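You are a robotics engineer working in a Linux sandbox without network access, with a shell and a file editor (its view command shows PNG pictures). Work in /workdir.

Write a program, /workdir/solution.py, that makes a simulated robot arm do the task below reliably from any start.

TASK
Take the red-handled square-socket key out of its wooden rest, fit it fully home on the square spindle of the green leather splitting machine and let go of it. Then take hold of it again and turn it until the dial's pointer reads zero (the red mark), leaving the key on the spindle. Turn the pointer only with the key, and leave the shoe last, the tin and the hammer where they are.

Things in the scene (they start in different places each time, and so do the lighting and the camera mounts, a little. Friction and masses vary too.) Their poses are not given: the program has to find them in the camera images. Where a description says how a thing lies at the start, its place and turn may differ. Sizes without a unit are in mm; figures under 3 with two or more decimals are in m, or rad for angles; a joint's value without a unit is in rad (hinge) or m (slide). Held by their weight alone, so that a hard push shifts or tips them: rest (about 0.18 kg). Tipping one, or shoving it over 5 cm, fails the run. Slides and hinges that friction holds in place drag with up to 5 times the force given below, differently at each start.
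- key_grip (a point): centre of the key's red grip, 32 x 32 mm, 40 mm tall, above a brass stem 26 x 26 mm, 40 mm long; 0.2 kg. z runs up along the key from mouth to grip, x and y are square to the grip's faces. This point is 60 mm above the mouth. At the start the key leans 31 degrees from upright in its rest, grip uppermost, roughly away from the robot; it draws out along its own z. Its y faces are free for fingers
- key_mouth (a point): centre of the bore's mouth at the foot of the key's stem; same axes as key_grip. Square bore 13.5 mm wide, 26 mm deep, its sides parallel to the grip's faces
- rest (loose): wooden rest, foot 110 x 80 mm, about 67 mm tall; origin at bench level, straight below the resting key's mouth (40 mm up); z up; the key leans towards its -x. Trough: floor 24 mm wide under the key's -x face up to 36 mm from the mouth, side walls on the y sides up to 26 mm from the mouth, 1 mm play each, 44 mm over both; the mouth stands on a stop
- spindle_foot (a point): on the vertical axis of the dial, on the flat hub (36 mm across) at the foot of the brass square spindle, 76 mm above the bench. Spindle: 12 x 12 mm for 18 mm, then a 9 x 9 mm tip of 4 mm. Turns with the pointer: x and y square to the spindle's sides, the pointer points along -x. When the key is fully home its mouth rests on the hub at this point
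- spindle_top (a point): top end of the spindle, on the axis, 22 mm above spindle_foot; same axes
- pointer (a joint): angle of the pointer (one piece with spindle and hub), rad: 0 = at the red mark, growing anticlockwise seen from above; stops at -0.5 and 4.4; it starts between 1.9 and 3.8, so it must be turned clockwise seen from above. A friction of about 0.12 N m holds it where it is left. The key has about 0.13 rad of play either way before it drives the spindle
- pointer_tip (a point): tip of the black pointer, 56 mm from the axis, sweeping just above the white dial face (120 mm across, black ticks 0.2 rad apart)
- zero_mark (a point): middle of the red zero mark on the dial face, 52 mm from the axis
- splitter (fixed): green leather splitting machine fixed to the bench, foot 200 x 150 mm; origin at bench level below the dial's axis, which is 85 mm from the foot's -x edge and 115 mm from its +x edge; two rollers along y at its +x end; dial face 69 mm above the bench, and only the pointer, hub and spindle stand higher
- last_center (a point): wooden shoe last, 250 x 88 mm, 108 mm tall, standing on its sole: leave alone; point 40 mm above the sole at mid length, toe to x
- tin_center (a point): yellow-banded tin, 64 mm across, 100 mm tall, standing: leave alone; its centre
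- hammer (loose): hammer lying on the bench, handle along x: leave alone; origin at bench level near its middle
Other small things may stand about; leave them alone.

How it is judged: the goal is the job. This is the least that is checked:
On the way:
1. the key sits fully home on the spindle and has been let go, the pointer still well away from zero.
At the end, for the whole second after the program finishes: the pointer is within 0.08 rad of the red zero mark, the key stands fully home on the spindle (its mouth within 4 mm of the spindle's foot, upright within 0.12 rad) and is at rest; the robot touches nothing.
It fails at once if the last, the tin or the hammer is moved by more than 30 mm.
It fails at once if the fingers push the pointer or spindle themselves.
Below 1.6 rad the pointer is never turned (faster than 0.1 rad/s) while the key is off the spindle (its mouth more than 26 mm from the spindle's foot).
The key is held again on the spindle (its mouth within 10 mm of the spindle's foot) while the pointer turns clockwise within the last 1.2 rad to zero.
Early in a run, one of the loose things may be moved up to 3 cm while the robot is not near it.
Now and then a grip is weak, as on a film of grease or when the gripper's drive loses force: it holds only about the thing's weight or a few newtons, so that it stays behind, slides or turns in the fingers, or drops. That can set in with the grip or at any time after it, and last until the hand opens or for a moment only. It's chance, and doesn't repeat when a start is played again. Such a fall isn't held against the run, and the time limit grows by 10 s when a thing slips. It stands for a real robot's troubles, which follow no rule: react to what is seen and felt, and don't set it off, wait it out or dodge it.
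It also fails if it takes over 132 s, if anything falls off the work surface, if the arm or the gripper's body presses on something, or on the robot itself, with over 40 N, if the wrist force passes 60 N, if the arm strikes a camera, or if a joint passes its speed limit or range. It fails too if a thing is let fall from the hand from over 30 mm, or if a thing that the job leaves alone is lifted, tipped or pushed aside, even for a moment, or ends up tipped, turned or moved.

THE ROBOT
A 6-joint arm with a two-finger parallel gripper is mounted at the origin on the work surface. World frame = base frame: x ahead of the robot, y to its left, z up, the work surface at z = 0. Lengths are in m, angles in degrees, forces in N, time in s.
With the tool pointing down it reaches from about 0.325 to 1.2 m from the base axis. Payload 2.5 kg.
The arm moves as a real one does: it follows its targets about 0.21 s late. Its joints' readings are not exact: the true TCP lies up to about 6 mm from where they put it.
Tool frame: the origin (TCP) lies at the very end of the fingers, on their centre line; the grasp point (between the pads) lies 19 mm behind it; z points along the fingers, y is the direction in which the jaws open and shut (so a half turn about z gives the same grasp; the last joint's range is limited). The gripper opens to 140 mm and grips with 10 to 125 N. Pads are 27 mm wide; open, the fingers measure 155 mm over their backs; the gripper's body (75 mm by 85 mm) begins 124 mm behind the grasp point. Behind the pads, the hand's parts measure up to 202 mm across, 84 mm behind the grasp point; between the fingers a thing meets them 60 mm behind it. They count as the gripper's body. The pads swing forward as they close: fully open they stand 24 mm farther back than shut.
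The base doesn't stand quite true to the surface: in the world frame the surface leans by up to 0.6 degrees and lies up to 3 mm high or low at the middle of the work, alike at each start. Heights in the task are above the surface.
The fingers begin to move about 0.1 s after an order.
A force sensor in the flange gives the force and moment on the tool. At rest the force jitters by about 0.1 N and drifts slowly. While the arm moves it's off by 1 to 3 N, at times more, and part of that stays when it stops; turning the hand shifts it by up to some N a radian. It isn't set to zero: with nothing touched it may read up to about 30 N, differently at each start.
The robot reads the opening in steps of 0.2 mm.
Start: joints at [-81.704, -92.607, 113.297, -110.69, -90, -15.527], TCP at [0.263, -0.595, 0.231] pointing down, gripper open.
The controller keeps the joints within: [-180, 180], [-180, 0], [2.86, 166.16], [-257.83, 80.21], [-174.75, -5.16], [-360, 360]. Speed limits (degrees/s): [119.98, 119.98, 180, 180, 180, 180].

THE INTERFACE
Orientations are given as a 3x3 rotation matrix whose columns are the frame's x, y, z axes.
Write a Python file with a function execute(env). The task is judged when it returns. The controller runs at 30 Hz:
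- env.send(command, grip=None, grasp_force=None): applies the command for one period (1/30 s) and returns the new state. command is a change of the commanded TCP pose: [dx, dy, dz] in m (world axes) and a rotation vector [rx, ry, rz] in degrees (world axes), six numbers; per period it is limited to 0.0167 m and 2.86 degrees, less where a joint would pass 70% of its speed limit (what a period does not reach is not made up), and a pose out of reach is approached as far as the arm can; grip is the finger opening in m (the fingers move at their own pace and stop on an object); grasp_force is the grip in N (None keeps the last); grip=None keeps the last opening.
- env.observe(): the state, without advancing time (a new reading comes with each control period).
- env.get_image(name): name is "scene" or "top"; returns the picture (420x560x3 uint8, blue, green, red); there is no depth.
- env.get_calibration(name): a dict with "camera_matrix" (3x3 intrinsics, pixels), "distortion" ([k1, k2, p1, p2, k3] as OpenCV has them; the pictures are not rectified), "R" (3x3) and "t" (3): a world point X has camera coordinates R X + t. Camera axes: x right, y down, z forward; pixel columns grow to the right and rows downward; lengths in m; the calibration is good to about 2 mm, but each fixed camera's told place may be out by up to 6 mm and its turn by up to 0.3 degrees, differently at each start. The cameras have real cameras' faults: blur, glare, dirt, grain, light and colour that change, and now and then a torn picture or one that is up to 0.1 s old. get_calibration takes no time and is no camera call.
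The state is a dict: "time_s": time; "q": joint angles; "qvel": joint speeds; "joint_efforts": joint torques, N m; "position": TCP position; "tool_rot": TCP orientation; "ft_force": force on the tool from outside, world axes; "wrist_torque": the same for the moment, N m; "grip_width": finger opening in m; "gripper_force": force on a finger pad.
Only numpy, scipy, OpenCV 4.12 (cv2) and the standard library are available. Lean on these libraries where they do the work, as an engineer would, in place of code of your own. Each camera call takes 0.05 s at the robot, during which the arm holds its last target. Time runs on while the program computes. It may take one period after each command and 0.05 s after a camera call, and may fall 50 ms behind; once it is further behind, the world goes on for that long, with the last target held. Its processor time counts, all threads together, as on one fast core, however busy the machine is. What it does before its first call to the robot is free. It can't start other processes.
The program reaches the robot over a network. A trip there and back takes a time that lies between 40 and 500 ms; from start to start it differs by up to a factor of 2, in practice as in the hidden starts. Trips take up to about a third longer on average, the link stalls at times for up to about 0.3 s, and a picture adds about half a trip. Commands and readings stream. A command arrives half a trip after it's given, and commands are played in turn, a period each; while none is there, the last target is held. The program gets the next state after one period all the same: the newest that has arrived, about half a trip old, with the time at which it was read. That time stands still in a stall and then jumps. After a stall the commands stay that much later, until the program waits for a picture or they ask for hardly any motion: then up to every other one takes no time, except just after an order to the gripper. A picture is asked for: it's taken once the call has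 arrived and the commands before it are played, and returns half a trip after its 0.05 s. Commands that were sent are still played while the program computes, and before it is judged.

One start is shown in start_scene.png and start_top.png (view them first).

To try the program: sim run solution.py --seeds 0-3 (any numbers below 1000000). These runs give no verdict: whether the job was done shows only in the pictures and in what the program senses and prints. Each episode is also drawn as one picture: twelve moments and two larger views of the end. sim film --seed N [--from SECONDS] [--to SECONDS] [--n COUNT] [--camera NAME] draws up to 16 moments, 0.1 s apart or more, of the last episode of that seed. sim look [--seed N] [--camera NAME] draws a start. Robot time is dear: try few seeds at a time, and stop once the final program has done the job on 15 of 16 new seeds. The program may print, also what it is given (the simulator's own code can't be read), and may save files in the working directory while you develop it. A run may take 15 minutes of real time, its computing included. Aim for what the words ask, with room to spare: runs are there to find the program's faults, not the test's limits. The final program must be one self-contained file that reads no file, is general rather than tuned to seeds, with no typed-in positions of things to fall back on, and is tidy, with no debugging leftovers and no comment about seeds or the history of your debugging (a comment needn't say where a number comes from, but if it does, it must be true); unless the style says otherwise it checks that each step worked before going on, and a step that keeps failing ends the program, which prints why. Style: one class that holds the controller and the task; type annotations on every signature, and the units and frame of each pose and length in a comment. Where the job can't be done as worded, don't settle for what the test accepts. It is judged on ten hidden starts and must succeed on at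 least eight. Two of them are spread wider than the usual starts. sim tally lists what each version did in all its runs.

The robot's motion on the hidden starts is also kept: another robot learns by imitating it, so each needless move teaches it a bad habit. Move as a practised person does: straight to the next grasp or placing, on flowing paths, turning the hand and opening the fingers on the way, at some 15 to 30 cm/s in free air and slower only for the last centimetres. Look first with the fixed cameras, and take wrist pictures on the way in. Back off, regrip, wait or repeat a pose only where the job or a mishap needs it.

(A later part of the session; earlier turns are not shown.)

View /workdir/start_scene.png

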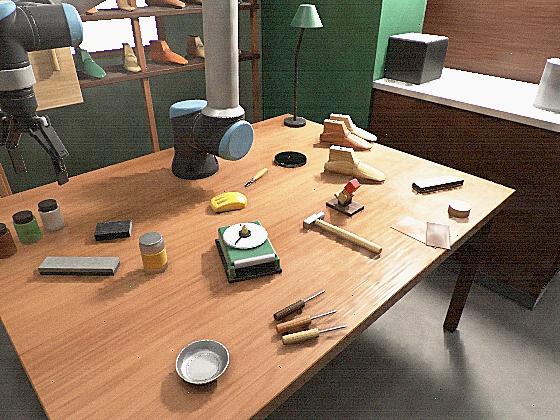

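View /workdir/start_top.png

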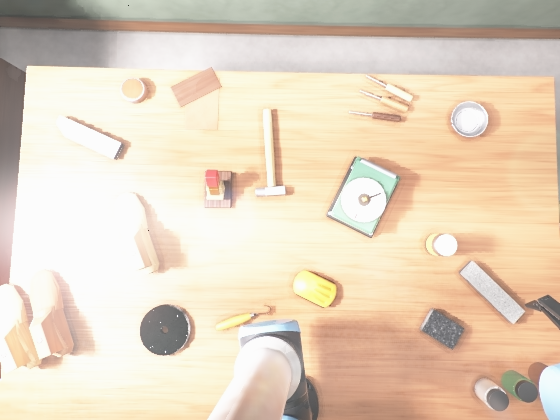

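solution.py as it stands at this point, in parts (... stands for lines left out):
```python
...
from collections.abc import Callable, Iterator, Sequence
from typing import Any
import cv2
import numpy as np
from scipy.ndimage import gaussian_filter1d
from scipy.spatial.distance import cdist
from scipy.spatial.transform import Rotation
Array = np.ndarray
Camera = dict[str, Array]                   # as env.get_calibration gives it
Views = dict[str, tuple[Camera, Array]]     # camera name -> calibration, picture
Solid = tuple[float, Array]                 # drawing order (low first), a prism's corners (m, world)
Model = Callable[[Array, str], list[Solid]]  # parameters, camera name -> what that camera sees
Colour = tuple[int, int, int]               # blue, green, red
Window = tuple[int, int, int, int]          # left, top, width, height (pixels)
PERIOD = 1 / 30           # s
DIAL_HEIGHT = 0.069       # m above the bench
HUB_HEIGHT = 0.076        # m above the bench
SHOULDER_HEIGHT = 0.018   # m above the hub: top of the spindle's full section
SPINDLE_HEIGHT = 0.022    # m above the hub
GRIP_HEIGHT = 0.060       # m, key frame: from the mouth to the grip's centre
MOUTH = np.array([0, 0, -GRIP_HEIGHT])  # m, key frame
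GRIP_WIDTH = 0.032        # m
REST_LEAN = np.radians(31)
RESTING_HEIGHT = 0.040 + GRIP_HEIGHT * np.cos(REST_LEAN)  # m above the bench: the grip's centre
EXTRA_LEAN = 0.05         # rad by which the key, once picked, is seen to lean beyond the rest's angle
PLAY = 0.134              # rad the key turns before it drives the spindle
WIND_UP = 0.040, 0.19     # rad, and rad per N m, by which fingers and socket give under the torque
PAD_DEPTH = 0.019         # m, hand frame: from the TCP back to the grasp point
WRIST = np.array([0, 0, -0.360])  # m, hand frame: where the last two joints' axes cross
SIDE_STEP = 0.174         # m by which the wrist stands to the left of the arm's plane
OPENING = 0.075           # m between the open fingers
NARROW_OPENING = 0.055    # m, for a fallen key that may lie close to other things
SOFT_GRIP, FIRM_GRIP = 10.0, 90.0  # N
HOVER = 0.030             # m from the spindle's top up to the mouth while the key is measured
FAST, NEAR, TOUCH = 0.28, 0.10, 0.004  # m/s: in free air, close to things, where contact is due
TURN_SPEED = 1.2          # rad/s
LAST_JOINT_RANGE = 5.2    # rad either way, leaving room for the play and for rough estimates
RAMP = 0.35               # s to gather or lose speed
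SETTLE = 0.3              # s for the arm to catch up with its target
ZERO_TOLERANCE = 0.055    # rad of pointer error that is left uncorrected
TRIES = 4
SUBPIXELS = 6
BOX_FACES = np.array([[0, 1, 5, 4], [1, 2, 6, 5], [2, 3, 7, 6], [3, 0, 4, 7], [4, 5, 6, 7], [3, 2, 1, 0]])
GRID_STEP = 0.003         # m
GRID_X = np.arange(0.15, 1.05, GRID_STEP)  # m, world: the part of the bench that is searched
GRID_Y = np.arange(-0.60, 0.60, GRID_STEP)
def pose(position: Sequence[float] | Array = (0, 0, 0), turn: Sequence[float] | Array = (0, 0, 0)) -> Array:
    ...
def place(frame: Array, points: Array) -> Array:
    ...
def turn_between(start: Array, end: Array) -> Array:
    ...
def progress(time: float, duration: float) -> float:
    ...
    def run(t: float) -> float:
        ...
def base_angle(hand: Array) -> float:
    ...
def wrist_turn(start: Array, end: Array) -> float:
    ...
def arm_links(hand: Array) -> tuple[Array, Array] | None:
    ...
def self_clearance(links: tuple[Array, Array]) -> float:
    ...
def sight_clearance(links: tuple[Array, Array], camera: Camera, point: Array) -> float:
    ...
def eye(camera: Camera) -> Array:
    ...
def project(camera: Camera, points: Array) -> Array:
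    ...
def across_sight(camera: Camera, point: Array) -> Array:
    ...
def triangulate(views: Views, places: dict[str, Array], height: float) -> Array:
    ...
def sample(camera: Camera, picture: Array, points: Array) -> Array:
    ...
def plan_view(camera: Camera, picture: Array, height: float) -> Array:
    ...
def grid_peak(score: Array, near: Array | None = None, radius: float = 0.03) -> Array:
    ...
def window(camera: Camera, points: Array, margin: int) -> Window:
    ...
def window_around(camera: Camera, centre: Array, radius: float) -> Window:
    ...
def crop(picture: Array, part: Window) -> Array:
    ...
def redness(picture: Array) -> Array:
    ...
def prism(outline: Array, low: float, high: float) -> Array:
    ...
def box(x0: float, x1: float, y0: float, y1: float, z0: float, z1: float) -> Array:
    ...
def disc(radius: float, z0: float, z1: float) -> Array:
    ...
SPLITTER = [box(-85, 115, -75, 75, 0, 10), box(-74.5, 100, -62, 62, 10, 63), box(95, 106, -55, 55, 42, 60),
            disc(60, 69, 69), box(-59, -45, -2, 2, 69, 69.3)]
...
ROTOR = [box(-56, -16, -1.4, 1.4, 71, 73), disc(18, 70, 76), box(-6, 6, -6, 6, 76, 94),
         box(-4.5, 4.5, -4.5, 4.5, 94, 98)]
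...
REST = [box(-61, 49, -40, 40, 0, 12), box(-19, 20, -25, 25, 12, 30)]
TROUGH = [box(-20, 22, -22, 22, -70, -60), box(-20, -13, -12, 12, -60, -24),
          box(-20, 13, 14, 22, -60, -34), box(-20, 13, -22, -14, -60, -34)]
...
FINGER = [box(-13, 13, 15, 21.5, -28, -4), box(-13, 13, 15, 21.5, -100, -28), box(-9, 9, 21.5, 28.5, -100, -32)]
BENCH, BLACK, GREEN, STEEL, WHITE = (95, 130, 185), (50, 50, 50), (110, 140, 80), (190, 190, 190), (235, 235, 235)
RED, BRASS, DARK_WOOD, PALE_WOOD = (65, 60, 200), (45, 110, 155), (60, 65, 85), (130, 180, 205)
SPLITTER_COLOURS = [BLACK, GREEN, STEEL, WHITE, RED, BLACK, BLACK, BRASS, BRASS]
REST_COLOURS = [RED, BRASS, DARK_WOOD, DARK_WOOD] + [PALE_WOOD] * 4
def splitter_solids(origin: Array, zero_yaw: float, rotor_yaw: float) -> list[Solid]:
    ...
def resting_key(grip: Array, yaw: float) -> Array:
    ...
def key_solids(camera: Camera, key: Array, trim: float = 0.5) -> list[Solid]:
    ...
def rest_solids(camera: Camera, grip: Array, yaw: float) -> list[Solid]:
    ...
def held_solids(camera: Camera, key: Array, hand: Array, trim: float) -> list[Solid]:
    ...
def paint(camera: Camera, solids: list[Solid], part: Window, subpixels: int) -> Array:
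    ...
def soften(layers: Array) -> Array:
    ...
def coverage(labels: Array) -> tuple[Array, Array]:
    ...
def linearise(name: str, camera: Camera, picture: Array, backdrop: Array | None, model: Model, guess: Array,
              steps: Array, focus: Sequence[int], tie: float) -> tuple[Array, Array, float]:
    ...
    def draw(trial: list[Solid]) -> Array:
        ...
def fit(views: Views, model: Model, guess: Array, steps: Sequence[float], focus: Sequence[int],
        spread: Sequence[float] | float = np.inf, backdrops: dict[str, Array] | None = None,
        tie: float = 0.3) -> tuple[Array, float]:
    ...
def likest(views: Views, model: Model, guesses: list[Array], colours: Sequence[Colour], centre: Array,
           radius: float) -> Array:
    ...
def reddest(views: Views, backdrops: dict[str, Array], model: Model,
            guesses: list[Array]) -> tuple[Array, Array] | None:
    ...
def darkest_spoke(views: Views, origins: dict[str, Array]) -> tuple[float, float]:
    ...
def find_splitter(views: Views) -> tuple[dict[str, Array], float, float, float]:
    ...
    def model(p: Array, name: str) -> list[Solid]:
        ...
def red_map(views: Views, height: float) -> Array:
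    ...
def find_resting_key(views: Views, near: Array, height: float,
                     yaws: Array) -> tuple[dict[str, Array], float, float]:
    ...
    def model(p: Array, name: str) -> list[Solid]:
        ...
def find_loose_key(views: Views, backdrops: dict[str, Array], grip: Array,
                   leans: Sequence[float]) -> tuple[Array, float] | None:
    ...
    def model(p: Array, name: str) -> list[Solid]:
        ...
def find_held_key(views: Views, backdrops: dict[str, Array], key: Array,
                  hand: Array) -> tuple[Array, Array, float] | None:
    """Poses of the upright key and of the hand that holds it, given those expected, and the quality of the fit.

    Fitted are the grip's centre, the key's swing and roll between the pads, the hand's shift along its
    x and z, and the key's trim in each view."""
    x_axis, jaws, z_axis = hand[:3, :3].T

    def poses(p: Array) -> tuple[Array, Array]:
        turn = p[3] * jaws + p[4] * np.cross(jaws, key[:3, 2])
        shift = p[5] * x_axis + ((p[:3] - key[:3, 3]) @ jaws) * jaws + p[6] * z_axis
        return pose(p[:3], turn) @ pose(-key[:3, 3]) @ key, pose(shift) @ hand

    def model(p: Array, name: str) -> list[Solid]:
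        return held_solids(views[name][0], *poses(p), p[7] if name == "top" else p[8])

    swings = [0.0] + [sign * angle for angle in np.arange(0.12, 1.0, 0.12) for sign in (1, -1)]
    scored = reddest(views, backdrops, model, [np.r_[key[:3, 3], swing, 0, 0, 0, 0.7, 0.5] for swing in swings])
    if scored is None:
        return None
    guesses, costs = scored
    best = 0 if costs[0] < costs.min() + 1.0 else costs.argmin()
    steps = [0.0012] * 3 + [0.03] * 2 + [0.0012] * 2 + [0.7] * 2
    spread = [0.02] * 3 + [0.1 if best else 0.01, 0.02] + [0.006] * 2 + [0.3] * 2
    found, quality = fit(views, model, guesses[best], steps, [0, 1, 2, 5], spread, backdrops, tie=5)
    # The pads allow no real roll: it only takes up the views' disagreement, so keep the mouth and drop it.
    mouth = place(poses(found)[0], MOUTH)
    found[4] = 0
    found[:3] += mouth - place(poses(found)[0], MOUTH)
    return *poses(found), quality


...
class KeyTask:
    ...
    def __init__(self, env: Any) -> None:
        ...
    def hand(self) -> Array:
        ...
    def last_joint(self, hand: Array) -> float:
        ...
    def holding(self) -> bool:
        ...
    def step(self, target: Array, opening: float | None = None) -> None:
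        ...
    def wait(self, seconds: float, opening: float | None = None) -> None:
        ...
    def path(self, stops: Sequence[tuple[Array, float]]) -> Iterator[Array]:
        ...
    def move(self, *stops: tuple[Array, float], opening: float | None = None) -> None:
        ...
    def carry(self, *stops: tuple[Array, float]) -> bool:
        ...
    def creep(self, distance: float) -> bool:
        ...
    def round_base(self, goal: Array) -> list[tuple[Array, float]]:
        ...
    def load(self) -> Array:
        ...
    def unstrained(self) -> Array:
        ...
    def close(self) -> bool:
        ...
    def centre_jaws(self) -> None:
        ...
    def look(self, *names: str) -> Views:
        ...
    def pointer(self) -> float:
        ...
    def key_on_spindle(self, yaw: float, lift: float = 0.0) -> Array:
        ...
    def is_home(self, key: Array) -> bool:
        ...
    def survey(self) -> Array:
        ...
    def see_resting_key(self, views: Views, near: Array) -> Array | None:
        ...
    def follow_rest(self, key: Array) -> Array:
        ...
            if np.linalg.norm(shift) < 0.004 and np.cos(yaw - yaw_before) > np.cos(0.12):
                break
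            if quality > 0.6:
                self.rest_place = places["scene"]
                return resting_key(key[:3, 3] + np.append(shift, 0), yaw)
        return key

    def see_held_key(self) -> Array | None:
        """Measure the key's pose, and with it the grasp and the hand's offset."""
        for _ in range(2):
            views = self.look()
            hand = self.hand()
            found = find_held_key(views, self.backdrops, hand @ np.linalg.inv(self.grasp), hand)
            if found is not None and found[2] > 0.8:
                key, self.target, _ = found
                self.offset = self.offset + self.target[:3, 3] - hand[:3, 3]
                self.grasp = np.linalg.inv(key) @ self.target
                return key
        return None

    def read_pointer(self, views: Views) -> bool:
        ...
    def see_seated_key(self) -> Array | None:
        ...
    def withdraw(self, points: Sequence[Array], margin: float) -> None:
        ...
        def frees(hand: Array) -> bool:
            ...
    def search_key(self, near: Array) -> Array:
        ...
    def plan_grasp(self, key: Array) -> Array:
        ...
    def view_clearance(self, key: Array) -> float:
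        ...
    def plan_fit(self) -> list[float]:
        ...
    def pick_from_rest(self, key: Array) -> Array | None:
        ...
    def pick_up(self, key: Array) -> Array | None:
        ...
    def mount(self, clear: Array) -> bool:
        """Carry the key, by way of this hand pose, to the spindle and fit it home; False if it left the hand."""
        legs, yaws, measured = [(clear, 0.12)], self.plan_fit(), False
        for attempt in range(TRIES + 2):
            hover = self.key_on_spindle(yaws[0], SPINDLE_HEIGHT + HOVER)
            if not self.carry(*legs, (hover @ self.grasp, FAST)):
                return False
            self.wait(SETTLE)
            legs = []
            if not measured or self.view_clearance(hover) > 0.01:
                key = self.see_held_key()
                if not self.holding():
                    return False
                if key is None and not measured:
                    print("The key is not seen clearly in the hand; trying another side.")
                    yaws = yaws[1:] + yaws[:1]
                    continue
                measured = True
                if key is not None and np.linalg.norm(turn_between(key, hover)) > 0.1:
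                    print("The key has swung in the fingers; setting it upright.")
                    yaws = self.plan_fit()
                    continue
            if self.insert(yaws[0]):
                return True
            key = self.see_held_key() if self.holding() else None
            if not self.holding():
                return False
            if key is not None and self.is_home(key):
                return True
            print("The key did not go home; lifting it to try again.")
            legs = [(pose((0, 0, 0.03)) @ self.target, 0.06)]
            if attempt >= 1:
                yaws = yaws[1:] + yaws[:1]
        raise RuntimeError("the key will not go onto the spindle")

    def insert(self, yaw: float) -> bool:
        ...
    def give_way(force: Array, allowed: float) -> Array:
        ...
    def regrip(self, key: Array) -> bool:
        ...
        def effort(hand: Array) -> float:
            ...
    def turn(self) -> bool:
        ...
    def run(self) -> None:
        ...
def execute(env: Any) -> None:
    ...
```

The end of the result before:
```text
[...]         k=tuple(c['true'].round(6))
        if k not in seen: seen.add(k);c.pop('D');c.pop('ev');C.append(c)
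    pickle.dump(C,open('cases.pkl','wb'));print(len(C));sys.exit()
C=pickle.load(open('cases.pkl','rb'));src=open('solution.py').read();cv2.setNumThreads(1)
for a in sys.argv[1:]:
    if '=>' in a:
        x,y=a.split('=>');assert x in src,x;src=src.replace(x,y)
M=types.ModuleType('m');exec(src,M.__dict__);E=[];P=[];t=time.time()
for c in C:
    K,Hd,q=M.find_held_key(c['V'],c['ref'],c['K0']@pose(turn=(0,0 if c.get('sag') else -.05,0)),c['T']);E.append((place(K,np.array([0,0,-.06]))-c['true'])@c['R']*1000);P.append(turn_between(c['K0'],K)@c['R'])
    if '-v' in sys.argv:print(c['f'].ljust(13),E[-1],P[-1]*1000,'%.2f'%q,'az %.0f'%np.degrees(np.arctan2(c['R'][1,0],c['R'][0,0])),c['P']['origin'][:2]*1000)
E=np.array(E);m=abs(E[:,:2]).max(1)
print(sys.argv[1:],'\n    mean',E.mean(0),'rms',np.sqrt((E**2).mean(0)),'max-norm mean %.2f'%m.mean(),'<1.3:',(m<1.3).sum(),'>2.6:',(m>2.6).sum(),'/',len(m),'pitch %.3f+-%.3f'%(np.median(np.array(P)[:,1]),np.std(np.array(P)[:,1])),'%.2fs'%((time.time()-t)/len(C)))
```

```bash
cd /workdir && cat b2.py | head -50; sed -n 262,332p solution.py; cat > s30.py <<'E'
import pickle,sys,numpy as np,cv2,types
np.set_printoptions(suppress=True,precision=3,linewidth=200)
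src=open('solution.py').read().replace("    guesses, costs = scored\n","    guesses, costs = scored\n    global DBG;DBG=(guesses,costs,model,poses)\n")
M=types.ModuleType('m');exec(src,M.__dict__)
D=pickle.load(open('data/r30.pkl','rb'))
for e in D['N']['ev']: print(e['name'],e['i0'],e.get('i1'),e['j0'],e.get('j1'))
e=[e for e in D['N']['ev'] if e['name']=='see_held_key'][0]
P=e['pre'];I=D['I'];j=e['j0']
bl=lambda n,p: cv2.GaussianBlur(p,(0,0),.6) if n=='scene' else p
V={I[k][0]:(P['cameras'][I[k][0]],bl(I[k][0],I[k][1])) for k in (j,j+1)}
ref={I[k][0]:bl(I[k][0],I[k][1]) for k in (0,1)}
st=I[j+1][2];H=M.pose(st['position']+P['offset']);H[:3,:3]=st['tool_rot']
K=H@np.linalg.inv(P['grasp'])
r=M.find_held_key(V,ref,K,H);print(r[2])
g,c,model,poses=M.DBG
for a,b in sorted(zip(g[:,3],c)):
    i=list(c).index(b)
    f,q=M.fit(V,model,g[i],[0.0012]*3+[0.03]*2+[0.0012]*2+[0.7]*2,[0,1,2,5],[0.02]*3+[0.1 if i else .01,0.02]+[0.006]*2+[0.3]*2,ref,tie=5)
    print('%.2f %.2f'%(a,b),'%.3f'%q,f[3:],(f[:3]-K[:3,3])*1000)
E
python3 s30.py
```

```text
from a2 import *
import os
def cases(files):
 for f in files:
  D=pickle.load(open(f,'rb'));ev=[e for e in D['N'].get('ev',[]) if 'post' in e]
  I=[e for e in ev if e['name']=='insert']
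  if not I or not I[0]['r']: continue
  ref={n:pre(n,im) for n,im,*_ in D['I'][ev[0]['j1']-2:ev[0]['j1']]}
  I=I[0];h=[e for e in ev if e['name']=='see_held_key' and e['i1']<=I['i0']][-1]
  Q=I['pre'];Kh=pose(Q['origin']+(0,0,.136),(0,0,I['a'][0]));home=Kh@Q['grasp'];St=[x[2] for x in D['S'][I['i0']:I['i1']]];f0=St[0]['ft_force']
  at=np.array([x['position']+Q['offset']-home[:3,3] for x in St]);F=np.array([x['ft_force']-f0 for x in St]);m=(at[:,2]<.012)&(at[:,2]>.005)
  err=np.r_[at[m].mean(0)[:2]+F[m].mean(0)[:2]*1e-4,at[np.flatnonzero((F[:,2]>3)&(at[:,2]<.006))[0],2]]
  true=place(h['r'],np.array([0,0,-.06]))-err
  P=h['pre'];V={n:(P['cameras'][n],pre(n,im)) for n,im,*_ in D['I'][h['j1']-2:h['j1']]};T=H(D['I'][h['j1']-1][2]);T[:3,3]+=P['offset'];K0=T@np.linalg.inv(P['grasp'])
  yield dict(f=f,V=V,ref=ref,T=T,K0=K0,true=true,R=Kh[:3,:3],K=h['r'],hand=h['post']['target'],P=P,err=err,ev=ev,D=D)
if __name__=='__main__':
 o=[]
 for c in cases([f'data/r{s}.pkl' for s in(12,5,22,7,4,6,8,2)]):
  V=c['V'];K=c['K'];row=[]
  for n in V:
    cam,im=V[n];w=window_around(cam,K[:3,3]-(0,0,.01 if n=='top' else .02),.04 if n=='top' else .055);Z=14
    z=cv2.resize(crop(im,w).astype('uint8'),None,fx=Z,fy=Z,interpolation=cv2.INTER_CUBIC);L=paint(cam,held_solids(cam,K,c['hand'],0),w,Z);z[(L!=np.roll(L,1,0))|(L!=np.roll(L,1,1))]=(255,255,0)
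    u=((project(cam,c['true']+np.array([[0,0,0],K[:3,2]*.08]))-w[:2]+.5)*Z).astype(int);u2=((project(cam,place(K,np.array([[0,0,-.06],[0,0,.02]])))-w[:2]+.5)*Z).astype(int)
    for p in u:cv2.circle(z,tuple(p),3,(0,255,0),-1)
    for p in u2:cv2.circle(z,tuple(p),3,(255,0,0),-1)
    o.append(cv2.resize(z,(450,450)))
  print(c['f'],c['err']*1000,c['P']['origin']*1000,turn_between(c['K0'],K)@c['R']*1000)
 cv2.imwrite('z.png',np.vstack([np.hstack(o[i:i+4]) for i in range(0,len(o),4)]))
    body, rotor = pose(origin, (0, 0, zero_yaw)), pose(origin, (0, 0, rotor_yaw))
    return [(0, place(body, part)) for part in SPLITTER] + [(0, place(rotor, part)) for part in ROTOR]


def resting_key(grip: Array, yaw: float) -> Array:
    """Pose of the key in a rest of this yaw (world), given its grip's centre (m, world)."""
    return pose(grip, (0, 0, yaw)) @ pose(turn=(0, -REST_LEAN, 0))


def key_solids(camera: Camera, key: Array, trim: float = 0.5) -> list[Solid]:
    """Grip and stem of the key at a pose, less a trim (mm) all round: bright surroundings make it look smaller."""
    grip, stem = 16 - trim, 13 - trim
    from_above = place(np.linalg.inv(key), eye(camera))[2] > -0.02
    return [(1.0, place(key, box(-grip, grip, -grip, grip, trim - 20, 20 - trim))),
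            (0.5 if from_above else 1.5, place(key, box(-stem, stem, -stem, stem, trim - 60, trim - 20)))]


def rest_solids(camera: Camera, grip: Array, yaw: float) -> list[Solid]:
    """Grip, stem, foot and the other parts of the key in its rest; arguments as for resting_key."""
    key = resting_key(grip, yaw)
    rest = pose(grip, (0, 0, yaw)) @ pose((GRIP_HEIGHT * np.sin(REST_LEAN), 0, -RESTING_HEIGHT))
    x, y, _ = place(np.linalg.inv(key), eye(camera))
    order = [0.1, 0.3 if x > 0 else 0.6, 0.7 if y > 0 else 0.2, 0.2 if y > 0 else 0.7]
    return (key_solids(camera, key) + [(0, place(rest, part)) for part in REST]
            + [(rank, place(key, part)) for rank, part in zip(order, TROUGH)])


def held_solids(camera: Camera, key: Array, hand: Array, trim: float) -> list[Solid]:
    """Grip, stem, then tip, shank and back of each finger, given the poses of key and hand."""
    solids = key_solids(camera, key, trim)
    for side in (hand, hand @ pose(turn=(0, 0, np.pi))):
        in_front = place(np.linalg.inv(side), eye(camera))[1] > GRIP_WIDTH / 2
        solids += [(rank if in_front else -rank, place(side, part)) for rank, part in enumerate(FINGER, 2)]
    return solids


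# ---------------------------------------------------------------- fitting models to pictures

def paint(camera: Camera, solids: list[Solid], part: Window, subpixels: int) -> Array:
    """Map of what is seen where: 0 for the background, 6 i + 1 to 6 i + 6 for the faces of solid i."""
    left, top, width, height = part
    labels = np.zeros((height * subpixels, width * subpixels), np.uint8)
    pixels = project(camera, np.vstack([corners for _, corners in solids])) - (left, top)
    pixels = np.rint(((pixels + 0.5) * subpixels - 0.5) * 16).astype(np.int32)
    outlines = np.split(pixels, np.cumsum([len(corners) for _, corners in solids]))
    for index in sorted(range(len(solids)), key=lambda i: solids[i][0]):
        outline = outlines[index]
        if len(outline) == 8:
            faces = outline[BOX_FACES]
        else:
            cv2.fillConvexPoly(labels, cv2.convexHull(outline), 6 * index + 2, shift=4)
            faces = [outline[len(outline) // 2:]]
        for label, face in enumerate(faces, 6 * index + 1):
            if cv2.contourArea(face, oriented=True) < 0:
                cv2.fillConvexPoly(labels, face, label, shift=4)
    return labels


def soften(layers: Array) -> Array:
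    """Blur drawn layers as a lens does, and list their pixels."""
    return cv2.GaussianBlur(layers.astype(np.float32), (5, 5), 0.65).reshape(-1, layers.shape[2])


def coverage(labels: Array) -> tuple[Array, Array]:
    """The labels that occur, and the share of each pixel that each of them covers."""
    height, width, count = labels.shape[0] // SUBPIXELS, labels.shape[1] // SUBPIXELS, int(labels.max()) + 1
    pixel = np.arange(height).repeat(SUBPIXELS)[:, None] * width + np.arange(width).repeat(SUBPIXELS)
    shares = np.bincount((pixel * count + labels).ravel(), minlength=height * width * count)
    shares = shares.reshape(height, width, count) / SUBPIXELS**2
    present = np.union1d(0, np.flatnonzero(shares.any((0, 1))))
    return present, soften(np.ascontiguousarray(shares[..., present]))
survey 0 0 0 2
pick_from_rest 0 120 2 3
follow_rest 60 60 2 3
close 98 120 3 3
see_held_key 201 201 3 5
insert 201 424 5 5
regrip 424 626 5 5
close 581 626 5 5
withdraw 626 668 5 5
see_seated_key 668 668 5 9
search_key 668 709 9 11
withdraw 668 709 9 9
read_pointer 709 709 11 11
pick_up 709 1199 11 11
close 1179 1199 11 11
see_held_key 1301 1301 11 13
insert 1301 1546 13 13
regrip 1546 1655 13 13
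close 1654 1655 13 13
turn 1655 1746 13 13
withdraw 1746 1788 13 13
see_seated_key 1788 1788 13 15
read_pointer 1788 1788 15 15
regrip 1788 1868 15 15
close 1867 1868 15 15
turn 1868 1929 15 15
withdraw 1929 1971 15 15
see_seated_key 1971 1971 15 17
read_pointer 1971 1971 17 17
0.9401776959792948
-0.96 36.99 0.885 [-0.587 -0.054  0.002  0.002  1.248  0.573] [-1.362  5.725 -8.416]
-0.84 35.99 0.887 [-0.573 -0.053  0.002  0.002  1.122  0.571] [-1.466  5.751 -8.416]
-0.72 34.93 0.887 [-0.56  -0.052  0.002  0.002  1.03   0.586] [-1.702  5.924 -8.614]
-0.60 32.76 0.877 [-0.542 -0.053  0.002  0.002  0.891  0.593] [-2.014  6.068 -8.698]
-0.48 31.09 0.883 [-0.533 -0.052  0.003  0.002  0.871  0.566] [-1.943  5.982 -8.561]
-0.36 29.72 0.867 [-0.527 -0.046  0.002  0.003  0.877  0.633] [-1.718  6.054 -8.513]
-0.24 29.67 0.889 [-0.473 -0.032  0.005 -0.003  0.944  0.647] [-1.245  5.01  -8.258]
-0.12 29.93 0.875 [-0.499 -0.039  0.003  0.002  0.837  0.641] [-1.833  6.013 -8.617]
0.00 29.79 0.940 [ 0.015  0.027  0.006 -0.005  0.418  0.752] [ 0.566  2.883 -6.949]
0.12 31.73 0.944 [ 0.073  0.033  0.006 -0.005  0.949  0.678] [-0.061  3.364 -7.063]
0.24 33.44 0.943 [ 0.079  0.032  0.006 -0.005  1.004  0.675] [-0.057  3.393 -7.061]
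0.36 36.90 0.946 [ 0.081  0.031  0.007 -0.005  1.008  0.654] [-0.182  3.291 -7.177]
0.48 39.42 0.943 [ 0.079  0.031  0.006 -0.005  1.029  0.672] [-0.073  3.256 -6.973]
0.60 40.27 0.940 [ 0.107  0.032  0.007 -0.005  1.021  0.633] [ 0.077  2.993 -6.826]
0.72 42.97 0.941 [ 0.115  0.026  0.007 -0.005  1.144  0.592] [ 0.046  2.954 -6.772]
0.84 43.42 0.935 [ 0.228 -0.011  0.007 -0.005  1.362  0.341] [-0.078  3.299 -6.714]
0.96 44.73 0.924 [ 0.839 -0.054  0.004 -0.007  1.216  0.215] [ -3.862   6.79  -13.411]
```

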